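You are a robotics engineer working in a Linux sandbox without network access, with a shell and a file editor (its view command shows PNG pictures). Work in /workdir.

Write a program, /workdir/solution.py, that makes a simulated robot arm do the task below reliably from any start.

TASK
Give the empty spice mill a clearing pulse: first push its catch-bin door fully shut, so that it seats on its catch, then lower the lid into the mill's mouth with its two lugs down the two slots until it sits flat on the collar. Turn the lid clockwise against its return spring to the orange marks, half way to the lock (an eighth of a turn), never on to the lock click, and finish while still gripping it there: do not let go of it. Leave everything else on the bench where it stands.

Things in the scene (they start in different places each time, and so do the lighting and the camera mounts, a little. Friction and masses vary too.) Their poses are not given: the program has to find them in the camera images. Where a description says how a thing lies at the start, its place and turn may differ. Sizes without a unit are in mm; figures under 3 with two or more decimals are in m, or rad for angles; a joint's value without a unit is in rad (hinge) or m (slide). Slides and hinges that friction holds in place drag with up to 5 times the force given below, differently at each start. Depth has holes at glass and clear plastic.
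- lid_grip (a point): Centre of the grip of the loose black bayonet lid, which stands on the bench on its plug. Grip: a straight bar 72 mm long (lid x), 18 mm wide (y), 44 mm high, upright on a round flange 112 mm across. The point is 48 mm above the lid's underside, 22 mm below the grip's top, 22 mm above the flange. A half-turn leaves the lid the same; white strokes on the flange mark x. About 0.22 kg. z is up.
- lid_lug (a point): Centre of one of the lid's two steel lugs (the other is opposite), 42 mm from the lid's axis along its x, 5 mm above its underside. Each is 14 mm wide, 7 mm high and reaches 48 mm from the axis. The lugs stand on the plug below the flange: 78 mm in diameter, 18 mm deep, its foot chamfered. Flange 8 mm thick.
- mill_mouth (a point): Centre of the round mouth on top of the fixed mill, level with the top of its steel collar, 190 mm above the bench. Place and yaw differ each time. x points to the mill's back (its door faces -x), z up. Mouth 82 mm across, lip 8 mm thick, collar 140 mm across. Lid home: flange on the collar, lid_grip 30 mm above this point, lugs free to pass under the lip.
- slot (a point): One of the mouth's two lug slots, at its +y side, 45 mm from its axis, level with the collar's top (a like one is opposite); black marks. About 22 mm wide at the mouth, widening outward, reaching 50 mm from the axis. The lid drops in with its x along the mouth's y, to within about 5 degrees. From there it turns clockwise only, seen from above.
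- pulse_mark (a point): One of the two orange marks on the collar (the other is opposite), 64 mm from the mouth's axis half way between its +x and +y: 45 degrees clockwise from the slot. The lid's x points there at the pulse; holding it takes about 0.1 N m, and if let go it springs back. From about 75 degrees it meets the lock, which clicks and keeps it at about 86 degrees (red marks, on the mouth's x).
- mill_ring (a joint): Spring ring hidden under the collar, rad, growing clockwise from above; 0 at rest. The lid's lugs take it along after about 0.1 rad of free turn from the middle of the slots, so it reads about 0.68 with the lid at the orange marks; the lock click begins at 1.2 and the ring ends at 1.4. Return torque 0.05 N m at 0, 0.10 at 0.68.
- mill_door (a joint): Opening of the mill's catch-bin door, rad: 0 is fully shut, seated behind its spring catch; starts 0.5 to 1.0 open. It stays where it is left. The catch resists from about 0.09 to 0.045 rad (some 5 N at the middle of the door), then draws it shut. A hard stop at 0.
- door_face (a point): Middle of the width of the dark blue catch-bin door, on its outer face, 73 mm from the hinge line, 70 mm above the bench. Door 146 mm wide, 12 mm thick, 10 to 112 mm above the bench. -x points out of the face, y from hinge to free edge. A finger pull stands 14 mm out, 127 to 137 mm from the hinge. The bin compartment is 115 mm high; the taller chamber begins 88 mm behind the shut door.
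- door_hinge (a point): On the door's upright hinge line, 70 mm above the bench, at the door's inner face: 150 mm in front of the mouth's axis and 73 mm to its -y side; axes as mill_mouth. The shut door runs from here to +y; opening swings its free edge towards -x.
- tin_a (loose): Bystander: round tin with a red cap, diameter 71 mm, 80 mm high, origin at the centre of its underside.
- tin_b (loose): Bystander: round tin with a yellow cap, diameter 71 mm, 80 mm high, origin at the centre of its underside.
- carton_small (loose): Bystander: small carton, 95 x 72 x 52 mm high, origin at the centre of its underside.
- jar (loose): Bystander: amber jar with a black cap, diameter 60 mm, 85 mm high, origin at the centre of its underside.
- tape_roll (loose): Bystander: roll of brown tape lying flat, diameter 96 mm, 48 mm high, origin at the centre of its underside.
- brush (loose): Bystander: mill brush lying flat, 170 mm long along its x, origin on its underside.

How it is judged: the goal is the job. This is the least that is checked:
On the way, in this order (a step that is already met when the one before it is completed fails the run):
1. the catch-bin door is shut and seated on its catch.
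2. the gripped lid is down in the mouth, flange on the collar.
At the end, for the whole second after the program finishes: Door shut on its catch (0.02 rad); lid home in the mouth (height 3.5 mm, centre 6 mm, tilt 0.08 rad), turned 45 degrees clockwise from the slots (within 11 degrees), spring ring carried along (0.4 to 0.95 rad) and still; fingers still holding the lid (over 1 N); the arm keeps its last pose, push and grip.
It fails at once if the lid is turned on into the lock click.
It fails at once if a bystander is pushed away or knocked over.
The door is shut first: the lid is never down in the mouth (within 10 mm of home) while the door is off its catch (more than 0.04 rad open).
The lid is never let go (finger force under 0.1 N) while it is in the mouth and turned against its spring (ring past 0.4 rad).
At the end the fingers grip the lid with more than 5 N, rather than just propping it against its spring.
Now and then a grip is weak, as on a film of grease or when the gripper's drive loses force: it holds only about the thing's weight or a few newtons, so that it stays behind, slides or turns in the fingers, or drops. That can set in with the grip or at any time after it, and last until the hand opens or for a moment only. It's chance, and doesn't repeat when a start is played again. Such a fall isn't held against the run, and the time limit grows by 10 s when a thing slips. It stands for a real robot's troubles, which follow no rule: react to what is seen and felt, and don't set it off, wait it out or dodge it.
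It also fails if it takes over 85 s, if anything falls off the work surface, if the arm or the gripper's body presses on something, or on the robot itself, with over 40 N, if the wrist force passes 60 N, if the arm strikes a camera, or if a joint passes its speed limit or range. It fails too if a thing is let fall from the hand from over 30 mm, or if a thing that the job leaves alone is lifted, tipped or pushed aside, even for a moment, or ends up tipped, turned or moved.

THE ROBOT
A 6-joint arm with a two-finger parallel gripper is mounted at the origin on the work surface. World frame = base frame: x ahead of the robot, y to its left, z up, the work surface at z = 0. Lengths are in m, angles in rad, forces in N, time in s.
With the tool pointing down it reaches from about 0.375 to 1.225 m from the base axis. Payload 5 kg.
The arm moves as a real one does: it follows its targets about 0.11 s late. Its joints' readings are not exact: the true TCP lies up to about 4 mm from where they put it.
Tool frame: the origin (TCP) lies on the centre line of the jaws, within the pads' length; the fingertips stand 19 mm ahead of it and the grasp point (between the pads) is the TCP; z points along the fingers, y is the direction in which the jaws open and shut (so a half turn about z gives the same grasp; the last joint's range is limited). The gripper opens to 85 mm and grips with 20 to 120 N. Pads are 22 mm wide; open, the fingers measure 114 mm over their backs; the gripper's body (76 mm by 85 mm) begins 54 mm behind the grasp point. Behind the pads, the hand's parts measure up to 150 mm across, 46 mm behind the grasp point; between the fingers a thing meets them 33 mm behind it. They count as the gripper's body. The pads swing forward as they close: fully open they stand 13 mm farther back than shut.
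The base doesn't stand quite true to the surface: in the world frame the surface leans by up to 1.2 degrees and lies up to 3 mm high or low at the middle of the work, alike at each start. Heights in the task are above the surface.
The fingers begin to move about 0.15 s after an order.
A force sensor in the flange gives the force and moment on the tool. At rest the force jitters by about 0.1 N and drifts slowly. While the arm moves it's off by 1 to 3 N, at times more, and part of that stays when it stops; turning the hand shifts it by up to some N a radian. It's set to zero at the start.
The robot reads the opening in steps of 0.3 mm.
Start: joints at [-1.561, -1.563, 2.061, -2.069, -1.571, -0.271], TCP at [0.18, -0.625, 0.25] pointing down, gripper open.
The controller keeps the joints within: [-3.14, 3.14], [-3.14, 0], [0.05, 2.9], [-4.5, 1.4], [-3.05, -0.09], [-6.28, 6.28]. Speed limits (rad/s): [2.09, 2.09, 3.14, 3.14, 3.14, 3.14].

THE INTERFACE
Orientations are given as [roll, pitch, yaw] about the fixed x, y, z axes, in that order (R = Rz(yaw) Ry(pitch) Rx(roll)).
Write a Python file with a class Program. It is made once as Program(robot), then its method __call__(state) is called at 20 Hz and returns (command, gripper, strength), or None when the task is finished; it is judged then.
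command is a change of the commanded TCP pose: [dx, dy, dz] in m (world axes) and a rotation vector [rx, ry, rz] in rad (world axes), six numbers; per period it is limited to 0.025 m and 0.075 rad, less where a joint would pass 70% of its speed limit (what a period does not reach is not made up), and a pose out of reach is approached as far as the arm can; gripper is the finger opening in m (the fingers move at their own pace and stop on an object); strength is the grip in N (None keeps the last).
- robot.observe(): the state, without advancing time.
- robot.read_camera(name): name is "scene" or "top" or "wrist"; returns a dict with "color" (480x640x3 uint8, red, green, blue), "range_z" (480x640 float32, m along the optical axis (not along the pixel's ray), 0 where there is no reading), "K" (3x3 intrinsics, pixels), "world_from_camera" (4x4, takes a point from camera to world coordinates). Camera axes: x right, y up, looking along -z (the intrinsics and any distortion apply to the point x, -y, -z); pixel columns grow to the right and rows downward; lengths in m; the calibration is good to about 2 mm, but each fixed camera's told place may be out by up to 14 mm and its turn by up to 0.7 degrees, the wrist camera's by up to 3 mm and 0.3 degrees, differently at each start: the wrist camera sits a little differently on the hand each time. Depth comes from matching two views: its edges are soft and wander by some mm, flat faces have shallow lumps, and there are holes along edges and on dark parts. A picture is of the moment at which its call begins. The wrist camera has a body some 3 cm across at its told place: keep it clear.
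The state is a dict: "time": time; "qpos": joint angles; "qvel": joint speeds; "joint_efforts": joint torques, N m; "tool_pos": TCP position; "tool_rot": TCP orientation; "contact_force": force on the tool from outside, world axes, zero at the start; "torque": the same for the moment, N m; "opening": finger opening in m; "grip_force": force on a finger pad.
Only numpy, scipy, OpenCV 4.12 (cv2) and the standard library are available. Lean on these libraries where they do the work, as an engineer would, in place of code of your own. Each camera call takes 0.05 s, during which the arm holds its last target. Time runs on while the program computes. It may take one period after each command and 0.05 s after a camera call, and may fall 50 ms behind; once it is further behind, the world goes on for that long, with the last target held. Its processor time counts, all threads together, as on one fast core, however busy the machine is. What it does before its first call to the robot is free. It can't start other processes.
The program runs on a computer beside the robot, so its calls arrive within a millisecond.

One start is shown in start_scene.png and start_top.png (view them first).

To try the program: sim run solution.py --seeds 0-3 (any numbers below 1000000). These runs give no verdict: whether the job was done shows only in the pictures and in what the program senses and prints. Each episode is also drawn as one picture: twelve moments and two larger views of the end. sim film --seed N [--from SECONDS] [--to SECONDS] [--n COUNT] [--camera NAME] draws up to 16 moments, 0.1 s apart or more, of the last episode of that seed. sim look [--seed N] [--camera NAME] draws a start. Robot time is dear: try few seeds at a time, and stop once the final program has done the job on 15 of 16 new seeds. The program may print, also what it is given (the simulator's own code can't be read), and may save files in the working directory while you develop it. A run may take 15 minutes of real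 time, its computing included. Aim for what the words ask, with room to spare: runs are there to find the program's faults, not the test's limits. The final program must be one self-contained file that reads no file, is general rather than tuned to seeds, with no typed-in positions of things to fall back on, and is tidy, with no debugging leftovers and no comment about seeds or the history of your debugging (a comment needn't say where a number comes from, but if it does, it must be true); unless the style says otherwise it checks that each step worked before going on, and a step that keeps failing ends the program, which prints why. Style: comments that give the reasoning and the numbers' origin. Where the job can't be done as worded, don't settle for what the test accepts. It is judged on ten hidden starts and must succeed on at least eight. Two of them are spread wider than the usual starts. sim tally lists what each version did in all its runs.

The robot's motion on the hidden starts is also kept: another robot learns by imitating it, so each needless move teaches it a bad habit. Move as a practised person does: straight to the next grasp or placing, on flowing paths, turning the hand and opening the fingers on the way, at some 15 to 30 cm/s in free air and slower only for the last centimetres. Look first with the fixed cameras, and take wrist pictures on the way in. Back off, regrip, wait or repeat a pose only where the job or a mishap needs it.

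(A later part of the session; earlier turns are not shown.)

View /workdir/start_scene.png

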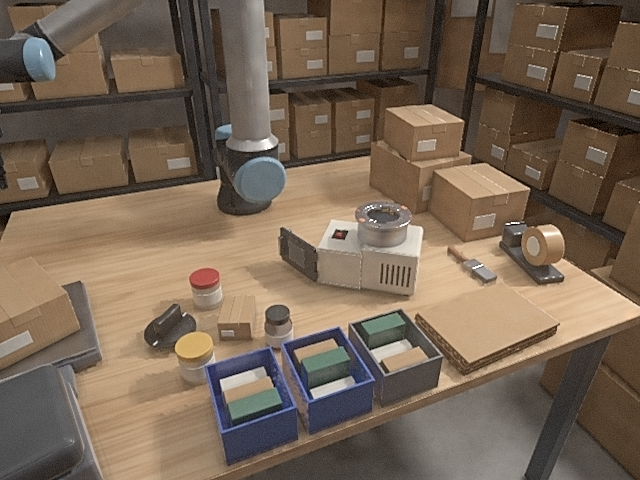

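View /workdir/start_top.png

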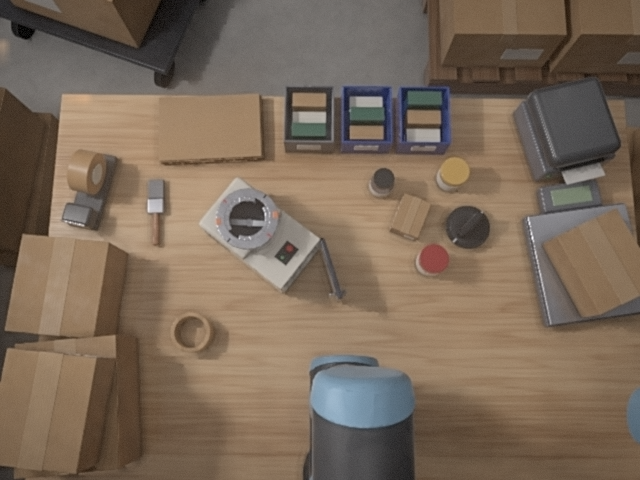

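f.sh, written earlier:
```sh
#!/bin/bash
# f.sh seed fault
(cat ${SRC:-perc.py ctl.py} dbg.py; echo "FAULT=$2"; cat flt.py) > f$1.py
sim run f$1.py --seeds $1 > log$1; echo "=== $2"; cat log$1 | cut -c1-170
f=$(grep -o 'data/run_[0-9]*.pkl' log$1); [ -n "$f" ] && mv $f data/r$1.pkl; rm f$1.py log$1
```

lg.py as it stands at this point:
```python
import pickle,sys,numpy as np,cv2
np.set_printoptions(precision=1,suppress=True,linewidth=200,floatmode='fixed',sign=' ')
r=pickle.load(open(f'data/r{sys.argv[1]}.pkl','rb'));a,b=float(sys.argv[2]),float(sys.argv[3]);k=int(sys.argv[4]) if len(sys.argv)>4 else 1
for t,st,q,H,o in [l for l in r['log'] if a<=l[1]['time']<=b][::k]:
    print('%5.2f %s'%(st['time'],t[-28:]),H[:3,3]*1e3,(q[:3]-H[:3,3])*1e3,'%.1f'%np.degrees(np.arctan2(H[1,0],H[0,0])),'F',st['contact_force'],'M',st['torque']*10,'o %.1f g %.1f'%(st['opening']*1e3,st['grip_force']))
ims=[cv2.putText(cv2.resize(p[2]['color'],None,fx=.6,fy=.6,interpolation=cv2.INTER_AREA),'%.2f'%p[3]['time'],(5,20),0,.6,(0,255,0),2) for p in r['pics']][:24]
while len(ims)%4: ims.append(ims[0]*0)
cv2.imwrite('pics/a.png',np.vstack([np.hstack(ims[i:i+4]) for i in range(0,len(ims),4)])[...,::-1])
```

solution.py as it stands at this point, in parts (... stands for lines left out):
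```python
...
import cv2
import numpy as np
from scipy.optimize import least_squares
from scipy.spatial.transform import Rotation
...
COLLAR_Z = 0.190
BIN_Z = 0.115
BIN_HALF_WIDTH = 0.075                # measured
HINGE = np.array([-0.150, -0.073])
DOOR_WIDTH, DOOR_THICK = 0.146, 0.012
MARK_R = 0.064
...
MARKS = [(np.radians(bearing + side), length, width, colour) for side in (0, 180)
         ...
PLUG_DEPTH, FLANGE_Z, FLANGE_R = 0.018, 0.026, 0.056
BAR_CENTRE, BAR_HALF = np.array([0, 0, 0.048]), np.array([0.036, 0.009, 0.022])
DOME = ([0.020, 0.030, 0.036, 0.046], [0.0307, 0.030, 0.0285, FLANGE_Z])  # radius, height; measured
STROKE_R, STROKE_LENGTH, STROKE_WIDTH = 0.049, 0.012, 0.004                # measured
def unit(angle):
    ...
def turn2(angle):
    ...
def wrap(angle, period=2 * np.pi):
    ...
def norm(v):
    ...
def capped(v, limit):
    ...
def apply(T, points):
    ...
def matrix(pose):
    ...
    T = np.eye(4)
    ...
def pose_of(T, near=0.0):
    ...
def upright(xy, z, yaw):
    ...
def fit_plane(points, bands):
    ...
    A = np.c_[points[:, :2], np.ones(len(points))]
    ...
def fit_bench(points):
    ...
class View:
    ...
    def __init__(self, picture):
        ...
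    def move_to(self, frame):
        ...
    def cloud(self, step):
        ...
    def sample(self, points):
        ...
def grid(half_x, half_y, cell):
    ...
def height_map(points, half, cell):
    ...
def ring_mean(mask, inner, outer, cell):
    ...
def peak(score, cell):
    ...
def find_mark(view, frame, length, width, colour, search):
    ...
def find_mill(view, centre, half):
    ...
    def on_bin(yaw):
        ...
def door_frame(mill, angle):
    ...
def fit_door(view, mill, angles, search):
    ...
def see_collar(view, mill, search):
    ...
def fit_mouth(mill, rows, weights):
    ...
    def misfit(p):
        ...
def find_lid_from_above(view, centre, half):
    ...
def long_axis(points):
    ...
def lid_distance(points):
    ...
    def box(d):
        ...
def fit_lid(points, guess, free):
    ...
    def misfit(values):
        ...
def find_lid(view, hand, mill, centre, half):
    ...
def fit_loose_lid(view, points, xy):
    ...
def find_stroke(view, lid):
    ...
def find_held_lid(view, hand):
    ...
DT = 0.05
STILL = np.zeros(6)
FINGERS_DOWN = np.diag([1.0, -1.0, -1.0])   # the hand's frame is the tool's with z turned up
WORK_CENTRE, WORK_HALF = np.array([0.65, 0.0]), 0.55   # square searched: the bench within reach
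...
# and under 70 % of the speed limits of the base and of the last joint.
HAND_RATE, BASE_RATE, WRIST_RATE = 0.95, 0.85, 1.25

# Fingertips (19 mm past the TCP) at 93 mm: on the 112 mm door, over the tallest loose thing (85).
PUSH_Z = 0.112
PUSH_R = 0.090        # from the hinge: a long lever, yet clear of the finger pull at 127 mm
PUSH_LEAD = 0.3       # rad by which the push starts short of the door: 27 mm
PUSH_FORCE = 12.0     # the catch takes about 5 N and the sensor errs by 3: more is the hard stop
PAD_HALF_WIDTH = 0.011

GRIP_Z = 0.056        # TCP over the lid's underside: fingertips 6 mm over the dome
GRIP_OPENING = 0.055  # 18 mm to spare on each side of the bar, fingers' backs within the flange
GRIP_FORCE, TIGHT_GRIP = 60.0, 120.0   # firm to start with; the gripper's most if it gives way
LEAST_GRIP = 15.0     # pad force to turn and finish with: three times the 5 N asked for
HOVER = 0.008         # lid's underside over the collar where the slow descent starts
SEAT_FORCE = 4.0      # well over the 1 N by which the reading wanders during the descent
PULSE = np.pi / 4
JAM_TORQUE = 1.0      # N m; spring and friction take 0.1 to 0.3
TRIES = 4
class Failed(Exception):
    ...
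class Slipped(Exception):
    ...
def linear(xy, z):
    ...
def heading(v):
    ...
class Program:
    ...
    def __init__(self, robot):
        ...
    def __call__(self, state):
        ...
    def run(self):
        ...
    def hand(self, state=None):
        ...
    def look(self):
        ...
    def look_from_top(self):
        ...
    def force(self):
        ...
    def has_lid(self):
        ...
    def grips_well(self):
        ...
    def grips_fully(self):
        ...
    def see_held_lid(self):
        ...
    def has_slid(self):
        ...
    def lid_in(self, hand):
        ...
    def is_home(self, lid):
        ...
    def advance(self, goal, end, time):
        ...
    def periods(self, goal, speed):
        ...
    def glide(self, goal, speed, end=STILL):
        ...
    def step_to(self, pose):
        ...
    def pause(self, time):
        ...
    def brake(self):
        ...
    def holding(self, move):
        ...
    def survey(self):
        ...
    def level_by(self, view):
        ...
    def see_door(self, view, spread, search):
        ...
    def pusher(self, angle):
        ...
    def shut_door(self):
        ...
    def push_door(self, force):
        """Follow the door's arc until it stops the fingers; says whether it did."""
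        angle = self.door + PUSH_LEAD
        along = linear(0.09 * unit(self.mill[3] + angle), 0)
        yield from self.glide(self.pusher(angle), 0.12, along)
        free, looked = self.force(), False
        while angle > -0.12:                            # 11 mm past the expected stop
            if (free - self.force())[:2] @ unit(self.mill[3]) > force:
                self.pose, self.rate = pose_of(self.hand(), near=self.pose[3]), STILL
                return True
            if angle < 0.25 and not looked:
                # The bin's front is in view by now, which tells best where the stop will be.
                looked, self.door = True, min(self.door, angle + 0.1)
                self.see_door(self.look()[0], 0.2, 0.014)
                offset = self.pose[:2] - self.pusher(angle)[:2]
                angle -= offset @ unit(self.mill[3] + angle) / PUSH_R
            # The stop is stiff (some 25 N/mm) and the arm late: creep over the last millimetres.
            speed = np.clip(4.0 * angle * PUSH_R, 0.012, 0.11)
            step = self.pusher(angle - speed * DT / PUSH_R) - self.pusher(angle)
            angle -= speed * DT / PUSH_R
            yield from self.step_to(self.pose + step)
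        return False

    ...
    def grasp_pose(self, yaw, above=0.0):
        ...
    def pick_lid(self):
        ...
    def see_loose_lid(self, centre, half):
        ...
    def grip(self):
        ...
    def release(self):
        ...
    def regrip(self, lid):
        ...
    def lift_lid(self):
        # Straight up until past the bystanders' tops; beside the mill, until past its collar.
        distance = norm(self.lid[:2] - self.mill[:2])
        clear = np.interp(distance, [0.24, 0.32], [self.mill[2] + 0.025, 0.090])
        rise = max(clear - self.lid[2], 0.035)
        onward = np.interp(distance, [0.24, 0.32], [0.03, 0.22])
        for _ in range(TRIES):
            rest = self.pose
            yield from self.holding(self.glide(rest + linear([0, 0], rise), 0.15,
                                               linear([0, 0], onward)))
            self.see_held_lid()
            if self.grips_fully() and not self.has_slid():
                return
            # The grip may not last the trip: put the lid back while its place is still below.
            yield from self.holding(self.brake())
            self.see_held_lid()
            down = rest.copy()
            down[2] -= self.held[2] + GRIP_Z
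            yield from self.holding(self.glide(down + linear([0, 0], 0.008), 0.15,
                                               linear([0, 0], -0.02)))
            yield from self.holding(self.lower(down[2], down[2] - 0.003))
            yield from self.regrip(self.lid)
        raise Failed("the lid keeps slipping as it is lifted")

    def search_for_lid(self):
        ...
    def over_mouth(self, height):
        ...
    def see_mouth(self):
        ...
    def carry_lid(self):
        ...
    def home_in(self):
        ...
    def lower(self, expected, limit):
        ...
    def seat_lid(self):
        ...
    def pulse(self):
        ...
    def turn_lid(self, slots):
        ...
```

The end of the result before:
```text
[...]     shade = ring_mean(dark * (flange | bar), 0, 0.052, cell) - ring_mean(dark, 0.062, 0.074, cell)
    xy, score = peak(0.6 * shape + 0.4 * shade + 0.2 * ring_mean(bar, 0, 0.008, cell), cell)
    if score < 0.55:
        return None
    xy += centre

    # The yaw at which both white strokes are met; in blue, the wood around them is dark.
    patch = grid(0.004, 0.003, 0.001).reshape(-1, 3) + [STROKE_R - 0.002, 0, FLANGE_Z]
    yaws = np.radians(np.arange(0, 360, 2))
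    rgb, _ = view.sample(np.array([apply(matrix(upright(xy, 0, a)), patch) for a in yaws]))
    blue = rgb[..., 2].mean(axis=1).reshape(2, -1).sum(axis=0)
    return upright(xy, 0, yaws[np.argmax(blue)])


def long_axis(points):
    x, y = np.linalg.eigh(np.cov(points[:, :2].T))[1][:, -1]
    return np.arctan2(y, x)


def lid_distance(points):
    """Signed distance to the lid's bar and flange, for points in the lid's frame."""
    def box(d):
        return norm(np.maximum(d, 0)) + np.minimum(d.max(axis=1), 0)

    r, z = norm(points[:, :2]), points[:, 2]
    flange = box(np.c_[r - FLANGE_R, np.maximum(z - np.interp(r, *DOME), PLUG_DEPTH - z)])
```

```bash
cd /workdir; python3 - <<'E'
def rep(s,a,b):
    assert s.count(a)==1,a
    return s.replace(a,b)
s=open('solution.py').read()
s=rep(s,'''            yield from self.holding(self.glide(rest + linear([0, 0], rise), 0.15,
                                               linear([0, 0], onward)))
            self.see_held_lid()
            if self.grips_fully() and not self.has_slid():
                return
''','''            lift = self.glide(rest + linear([0, 0], rise), 0.15, linear([0, 0], onward))
            for _ in self.holding(lift):
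                yield
                if not self.grips_fully():
                    break
            else:
                self.see_held_lid()
                if not self.has_slid():
                    return
''')
s=rep(s,'''            yield from self.holding(self.glide(down + linear([0, 0], 0.008), 0.15,
                                               linear([0, 0], -0.02)))
''','''            if self.pose[2] > down[2] + HOVER:
                yield from self.holding(self.glide(down + linear([0, 0], HOVER), 0.12,
                                                   linear([0, 0], -0.02)))
''')
open('solution.py','w').write(s)
import pickle,numpy as np
for i in (28,29,30,23,25,20):
    L=pickle.load(open(f'data/r{i}.pkl','rb'))['log'];F=np.array([l[1]['contact_force'] for l in L])
    d=np.linalg.norm(F[5:]-F[:-5],axis=1);pk={}
    for l,x in zip(L[5:],d): k=l[0].split('/')[0];pk[k]=max(pk.get(k,0),round(x))
    print(i,pk)
E
export SRC=solution.py;  ./f.sh 31 "('weak','lift_lid',.3,50)" | grep -v ' door \|data/run\|1 run\|printed'; python3 lg.py 29 5.3 6.2 | cut -c1-140
```

```text
28 {'shut_door': 35, 'pick_lid': 5, 'lift_lid': 12, 'carry_lid': 5, 'seat_lid': 7, 'pulse': 9, '': 1}
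29 {'shut_door': 33, 'pick_lid': 9, 'lift_lid': 12, 'carry_lid': 5, 'search_for_lid': 3, 'seat_lid': 5, 'pulse': 8, '': 1}
30 {'shut_door': 28, 'pick_lid': 4, 'lift_lid': 6, 'carry_lid': 5, 'seat_lid': 7, 'pulse': 9, '': 0}
23 {'shut_door': 30, 'pick_lid': 6, 'lift_lid': 5, 'carry_lid': 5, 'seat_lid': 5, 'pulse': 7, '': 1}
25 {'shut_door': 20, 'pick_lid': 4, 'lift_lid': 4, 'carry_lid': 4, 'seat_lid': 33, 'pulse': 32, '': 1}
20 {'shut_door': 24, 'pick_lid': 8, 'lift_lid': 6, 'carry_lid': 6, 'search_for_lid': 2, 'seat_lid': 8, 'pulse': 11, '': 1}
=== ('weak','lift_lid',.3,50)
seed 31: ran (20.51 s, 0.06 s of it while the program computed)
  peaks (forces smoothed over 0.04 s; joint_speed as a share of its limit): {'wrist_N': 16.91, 'joint_speed': 0.43}
      7.91 lid True [ 0.434 -0.38   0.001  1.213  0.     0.   ] [-2.778  3.292]
      9.86 held [  0.194  -2.98  -56.307   0.   ] lid-mill [-180.261 -601.444 -124.593] 0 g 4
    Renewing the grip on the lid.
      12.76 held [  0.257  -2.973 -55.99    0.   ] lid-mill [-180.438 -601.138 -122.792] 0 g 59
      15.51 held [  0.213  -3.065 -56.054   0.   ] lid-mill [  6.14  -61.082  38.642] 0 g 59
      15.81 held [  0.34   -3.056 -56.207   0.   ] lid-mill [  7.52  -33.13   31.265] 3 g 59
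      16.11 held [  0.32   -3.059 -56.196   0.   ] lid-mill [  3.12  -10.913  19.163] 6 g 59
      18.01 held [  0.409  -2.989 -56.098   0.   ] lid-mill [ -0.007  -0.015 -18.458] 8 g 60
      19.16 held [  0.251  -2.975 -56.122   0.   ] lid-mill [  1.787  -1.871 -18.15 ] 8 g 60
    Door shut; lid held at the orange marks.
seed 31 drawn, picture: /workdir/pics/film_97_31.png
 5.31 shut_door/push_door/step_to [ 431.7  128.3  112.0] [ 0.8  1.7 -0.0] 51.1 F [-14.9  -3.1  -0.6] M [-0.2 -1.1  1.9] o 0.0 g 0.0
 5.36 shut_door/push_door/step_to [ 431.9  128.7  112.0] [ 0.9  1.9  0.0] 51.1 F [-20.8 -13.2   4.9] M [-28.1  16.3   1.6] o 0.0 g 5.9
 5.41 shut_door/glide [ 432.0  128.9  111.9] [-0.6 -0.4  0.6] 51.1 F [-28.4 -21.4  11.5] M [-50.2  36.7   1.8] o 0.0 g 11.4
 5.46 shut_door/glide [ 432.1  129.0  111.9] [-2.1 -1.7  2.2] 51.1 F [-31.8 -25.4  14.9] M [-62.0  46.3   1.9] o 0.0 g 14.3
 5.51 shut_door/glide [ 431.8  128.7  112.1] [-4.1 -3.2  4.3] 51.1 F [-14.5 -12.0  -4.8] M [-26.8   0.7   0.9] o 0.0 g 3.8
 5.56 shut_door/glide [ 431.0  128.2  113.0] [-6.1 -5.4  6.5] 51.1 F [-13.2  -3.1  -0.8] M [ 0.4 -1.8  1.9] o 0.0 g 0.0
 5.61 shut_door/glide [ 429.5  127.0  114.5] [-7.8 -7.3  8.3] 51.1 F [-14.0  -3.0  -1.0] M [ 0.3 -1.6  1.8] o 0.0 g 0.0
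 5.66 shut_door/glide [ 427.3  125.0  116.8] [-8.9 -9.2  9.6] 51.1 F [-14.2  -2.1  -0.4] M [ 0.3 -1.5  2.0] o 0.0 g 0.0
 5.71 shut_door/glide [ 424.7  122.5  119.6] [ -9.4 -10.9  10.3] 51.1 F [-14.5  -1.4  -0.2] M [ 0.2 -1.4  1.9] o 0.0 g 0.0
 5.76 shut_door/glide [ 421.8  119.4  122.8] [ -9.4 -12.5  10.4] 51.1 F [-13.1  -2.9   0.7] M [ 0.2 -1.3  2.0] o 0.0 g 0.0
 5.81 shut_door/glide [ 418.7  115.7  126.2] [ -8.7 -14.0   9.8] 51.1 F [-12.9  -2.1  -0.4] M [ 0.2 -1.0  2.0] o 0.0 g 0.0
 5.86 pick_lid/glide [ 415.7  111.5  129.5] [ -7.6 -15.5   8.9] 51.1 F [-14.5  -2.8  -0.3] M [ 0.1 -0.9  2.0] o 0.0 g 0.0
 5.96 pick_lid/glide [ 411.4  103.9  134.6] [ -5.0 -14.3   6.4] 51.1 F [-13.5  -1.5  -0.4] M [ 0.3 -1.0  2.0] o 0.0 g 0.0
 6.01 pick_lid/glide [ 409.9  100.2  136.4] [ -5.1 -17.7   7.2] 51.1 F [-14.7  -2.4  -0.8] M [ 1.0 -1.1  2.0] o 0.0 g 0.0
 6.06 pick_lid/glide [ 408.2   95.3  138.6] [ -4.8 -20.6   7.6] 51.2 F [-14.7  -0.4   0.9] M [ 0.7 -1.1  2.0] o 0.0 g 0.0
 6.11 pick_lid/glide [ 406.6   89.3  140.9] [ -4.5 -22.9   7.9] 51.5 F [-15.2  -1.5  -0.9] M [ 0.5 -1.0  1.9] o 6.0 g 0.0
 6.16 pick_lid/glide [ 405.1   82.4  143.4] [ -4.0 -24.9   8.0] 51.8 F [-14.4  -1.2  -0.4] M [ 0.4 -1.0  2.0] o 13.3 g 0.0
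```

```bash
cd /workdir; sed -i 's/^PUSH_FORCE = 12.0 /PUSH_FORCE = 11.0 /; s/4.0 \* angle \* PUSH_R, 0.012, 0.11/4.0 * angle * PUSH_R, 0.010, 0.11/' solution.py
cat > ends.py <<'E'
import re,sys,cv2,numpy as np
T=[]
for s,f in re.findall(r'seed (\d+) drawn, picture: (\S+)',open(sys.argv[1]).read()):
    im=cv2.imread(f);a=cv2.resize(im[675:,:600],(400,300),interpolation=cv2.INTER_AREA)
    b=np.vstack([cv2.resize(im[70:190,30:290],(325,150)),cv2.resize(im[520:640,930:1190],(325,150))])
    T.append(cv2.putText(np.hstack([a,b]),s,(5,40),0,.8,(0,255,0),2))
cv2.imwrite('pics/a.png',np.vstack([np.hstack(T[i:i+2]) for i in range(0,len(T),2)]))
E
sim run solution.py --seeds 1000-1007 > l1; grep -v 'drawn\|printed' l1 | sed 's/peaks.*limit)//'; python3 ends.py l1
```

View /workdir/pics/a.png

```text
seed 1000: ran (18.52 s, 0.07 s of it while the program computed)
  : {'wrist_N': 22.36, 'joint_speed': 0.43}
    Door shut; lid held at the orange marks.
seed 1001: ran (20.32 s, 0.07 s of it while the program computed)
  : {'wrist_N': 14.38, 'joint_speed': 0.43}
    Picking the lid up again: it left the fingers
    Door shut; lid held at the orange marks.
seed 1002: ran (15.97 s, 0.07 s of it while the program computed)
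  : {'wrist_N': 22.4, 'joint_speed': 0.43}
    Door shut; lid held at the orange marks.
seed 1003: ran (16.62 s, 0.07 s of it while the program computed)
  : {'wrist_N': 13.55, 'joint_speed': 0.43}
    Door shut; lid held at the orange marks.
seed 1004: ran (20.41 s, 0.06 s of it while the program computed)
  : {'wrist_N': 17.34, 'joint_speed': 0.43}
    Renewing the grip on the lid.
    Door shut; lid held at the orange marks.
seed 1005: ran (17.11 s, 0.06 s of it while the program computed)
  : {'wrist_N': 20.52, 'joint_speed': 0.43}
    Door shut; lid held at the orange marks.
seed 1006: ran (17.32 s, 0.07 s of it while the program computed)
  : {'wrist_N': 15.45, 'joint_speed': 0.45}
    Door shut; lid held at the orange marks.
seed 1007: ran (17.01 s, 0.06 s of it while the program computed)
  : {'wrist_N': 27.02, 'joint_speed': 0.43}
    Door shut; lid held at the orange marks.
8 run
```

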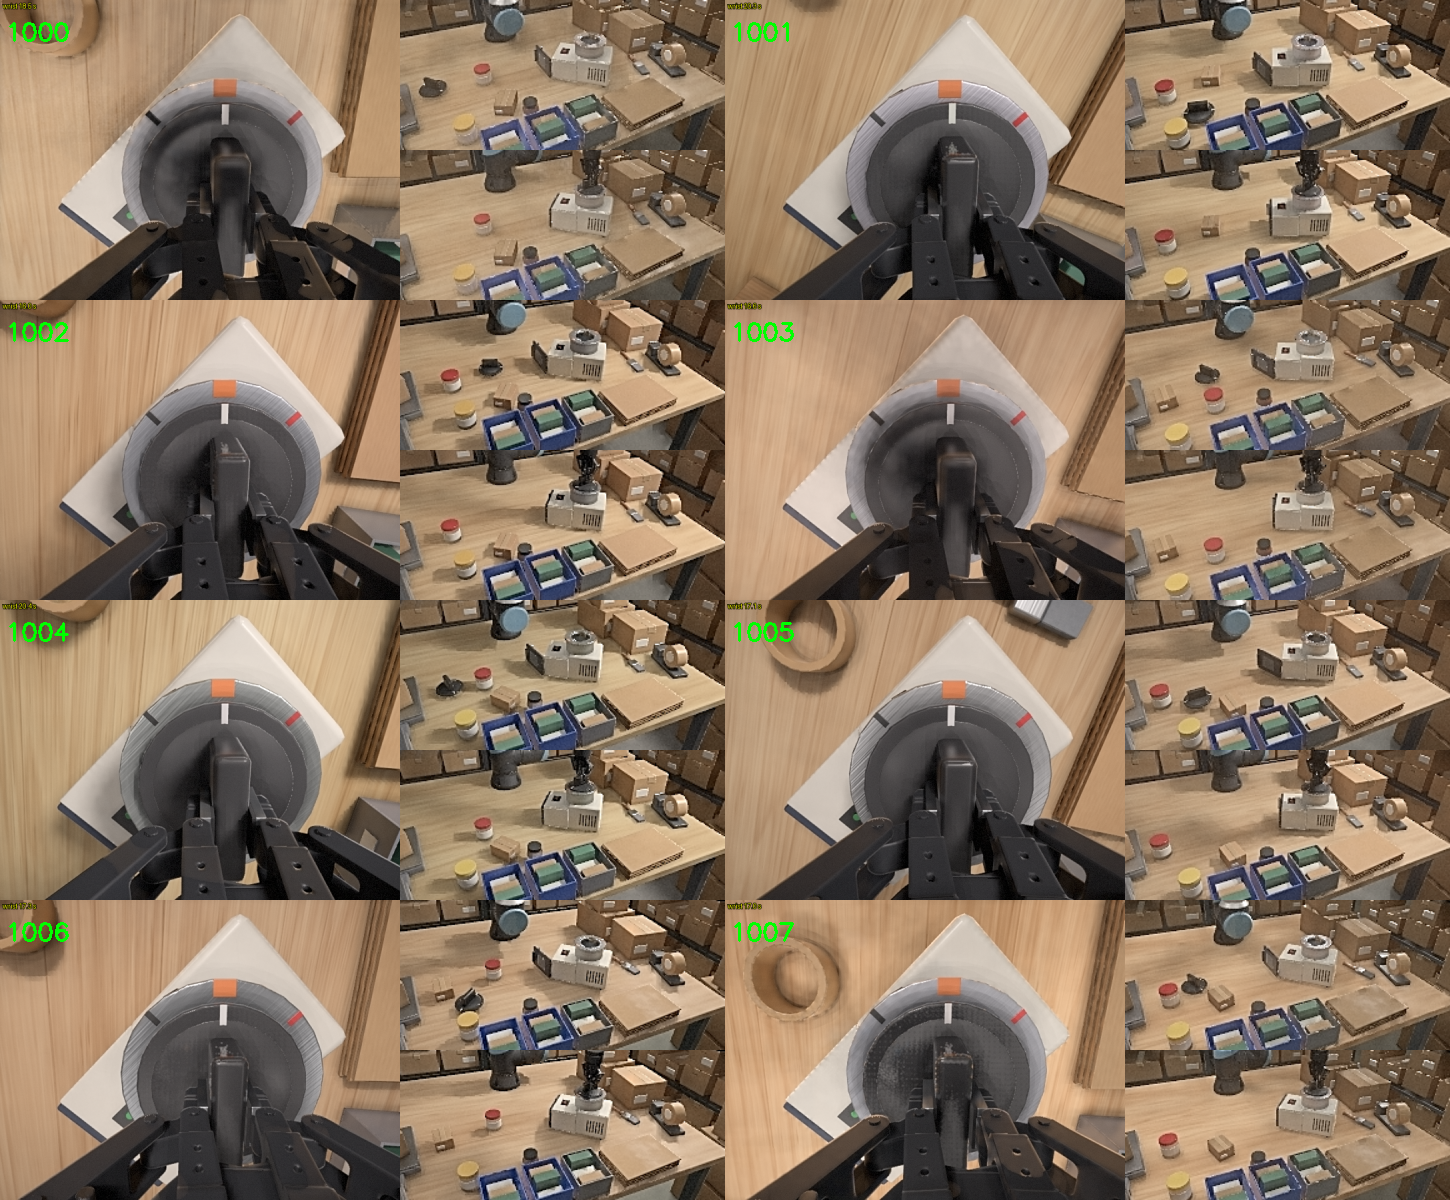

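```bash
cd /workdir; sim film --seed 1001 --from 8.5 --to 13.5 --n 16 --camera scene; sim run solution.py --seeds 1008-1015 > l2; grep -v 'drawn\|printed' l2 | sed 's/peaks.*limit)//'; python3 ends.py l2; ls -t pics | head -12
```

View /workdir/pics/a.png

```text
picture: /workdir/pics/part_0_1001.png
seed 1008: ran (17.27 s, 0.07 s of it while the program computed)
  : {'wrist_N': 12.66, 'joint_speed': 0.54}
    Door shut; lid held at the orange marks.
seed 1009: ran (17.67 s, 0.07 s of it while the program computed)
  : {'wrist_N': 13.85, 'joint_speed': 0.43}
    Door shut; lid held at the orange marks.
seed 1010: ran (16.42 s, 0.07 s of it while the program computed)
  : {'wrist_N': 19.39, 'joint_speed': 0.43}
    Door shut; lid held at the orange marks.
seed 1011: ran (17.02 s, 0.07 s of it while the program computed)
  : {'wrist_N': 25.47, 'joint_speed': 0.44}
    Door shut; lid held at the orange marks.
seed 1012: ran (16.95 s, 0.05 s of it while the program computed)
  : {'wrist_N': 18.18, 'joint_speed': 0.54}
    Door shut; lid held at the orange marks.
seed 1013: ran (16.35 s)
  : {'wrist_N': 21.3, 'joint_speed': 0.48}
    Door shut; lid held at the orange marks.
seed 1014: ran (15.7 s)
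  : {'wrist_N': 13.76, 'joint_speed': 0.43}
    Door shut; lid held at the orange marks.
seed 1015: ran (19.47 s, 0.07 s of it while the program computed)
  : {'wrist_N': 21.45, 'joint_speed': 0.43}
    Renewing the grip on the lid.
    Door shut; lid held at the orange marks.
8 run
a.png
film_113_1015.png
film_113_1014.png
film_113_1013.png
film_113_1012.png
film_113_1011.png
film_113_1010.png
film_113_1009.png
film_113_1008.png
part_0_1001.png
film_105_1007.png
film_105_1006.png
```

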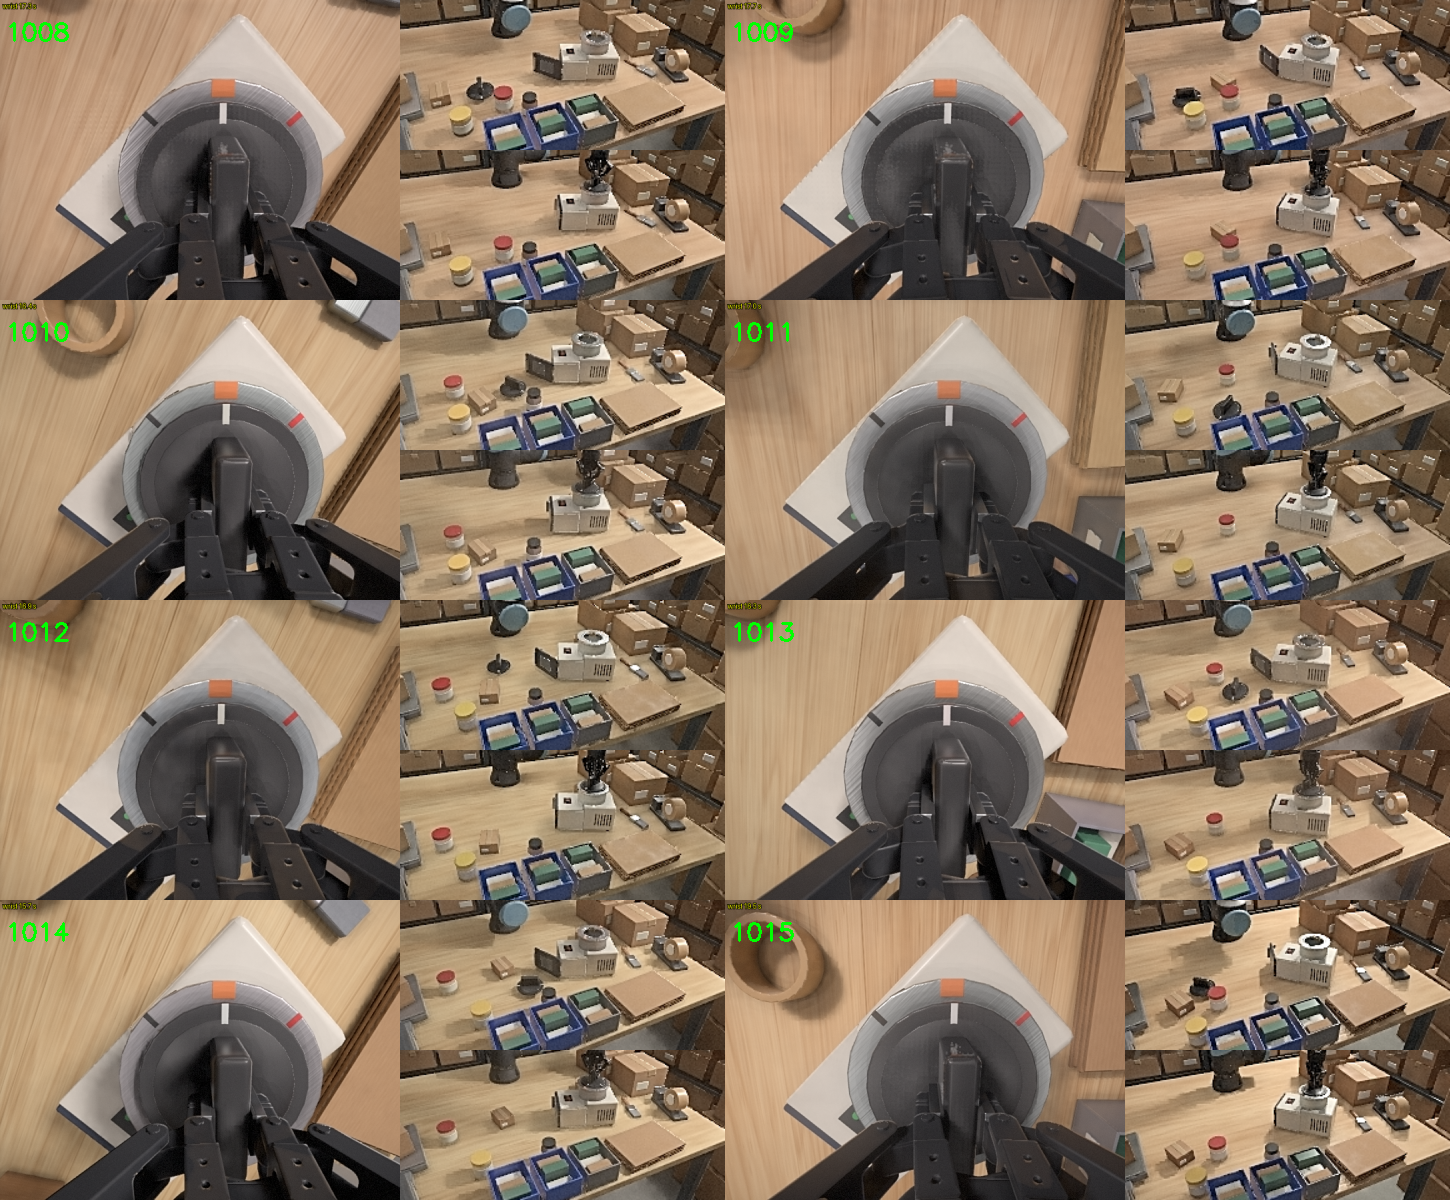

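View /workdir/pics/part_0_1001.png

```bash
cd /workdir; sim tally solution.py; grep -n -i 'seed\|debug\|open(' solution.py; wc -l solution.py; rm -rf data dev.py p.py x1.py v.py v2.py a[1-5].py o[1-6] __pycache__
```

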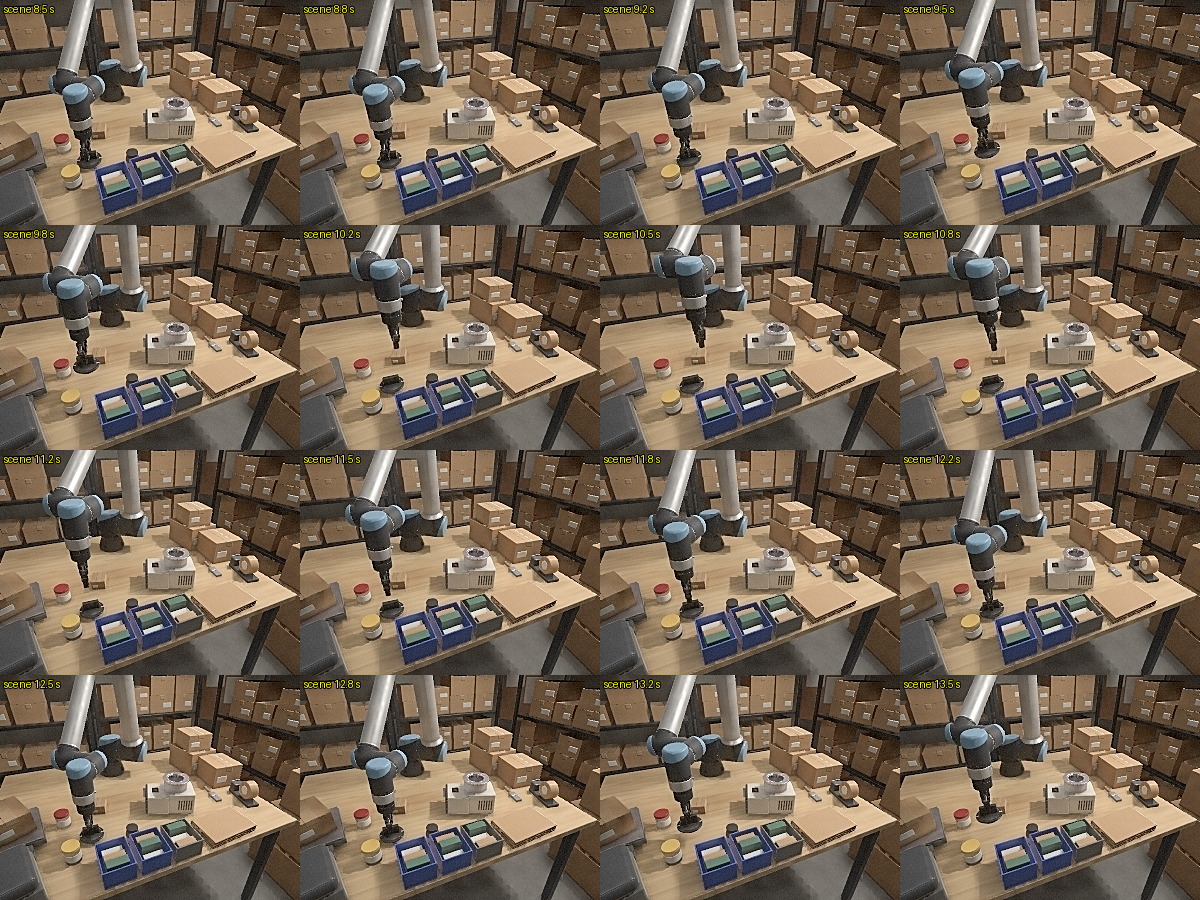

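```text
versions 1-10: 86 runs
version 11, f24.py: 1 runs, on seeds 24; peak wrist force 16 N, highest fall 0 mm, largest shift of a thing to be left alone 0 mm
version 12, f42.py: 1 runs, on seeds 42; peak wrist force 13 N, highest fall 108 mm, largest shift of a thing to be left alone 4 mm
version 13, f20.py: 1 runs, on seeds 20; peak wrist force 20 N, highest fall 2 mm, largest shift of a thing to be left alone 0 mm
version 14, f25.py: 1 runs, on seeds 25; peak wrist force 23 N, highest fall 9 mm, largest shift of a thing to be left alone 0 mm
version 15, f26.py: 1 runs, on seeds 26; peak wrist force 32 N, highest fall 0 mm, largest shift of a thing to be left alone 0 mm
version 16, f27.py: 1 runs, on seeds 27; peak wrist force 22 N, highest fall 22 mm, largest shift of a thing to be left alone 0 mm
version 17, p.py: 1 runs, on seeds 4; peak wrist force 1 N, highest fall 0 mm, largest shift of a thing to be left alone 0 mm
version 18, f30.py: 1 runs, on seeds 30; peak wrist force 24 N, highest fall 0 mm, largest shift of a thing to be left alone 0 mm
version 19, f28.py: 1 runs, on seeds 28; peak wrist force 30 N, highest fall 0 mm, largest shift of a thing to be left alone 0 mm
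version 20, f29.py: 1 runs, on seeds 29; peak wrist force 28 N, highest fall 127 mm, largest shift of a thing to be left alone 6 mm
version 21, f31.py: 1 runs, on seeds 31; peak wrist force 17 N, highest fall 0 mm, largest shift of a thing to be left alone 0 mm
version 22, solution.py as it stands: 16 runs, on seeds 1000-1015; peak wrist force 27 N, highest fall 85 mm, largest shift of a thing to be left alone 0 mm
942 solution.py
```

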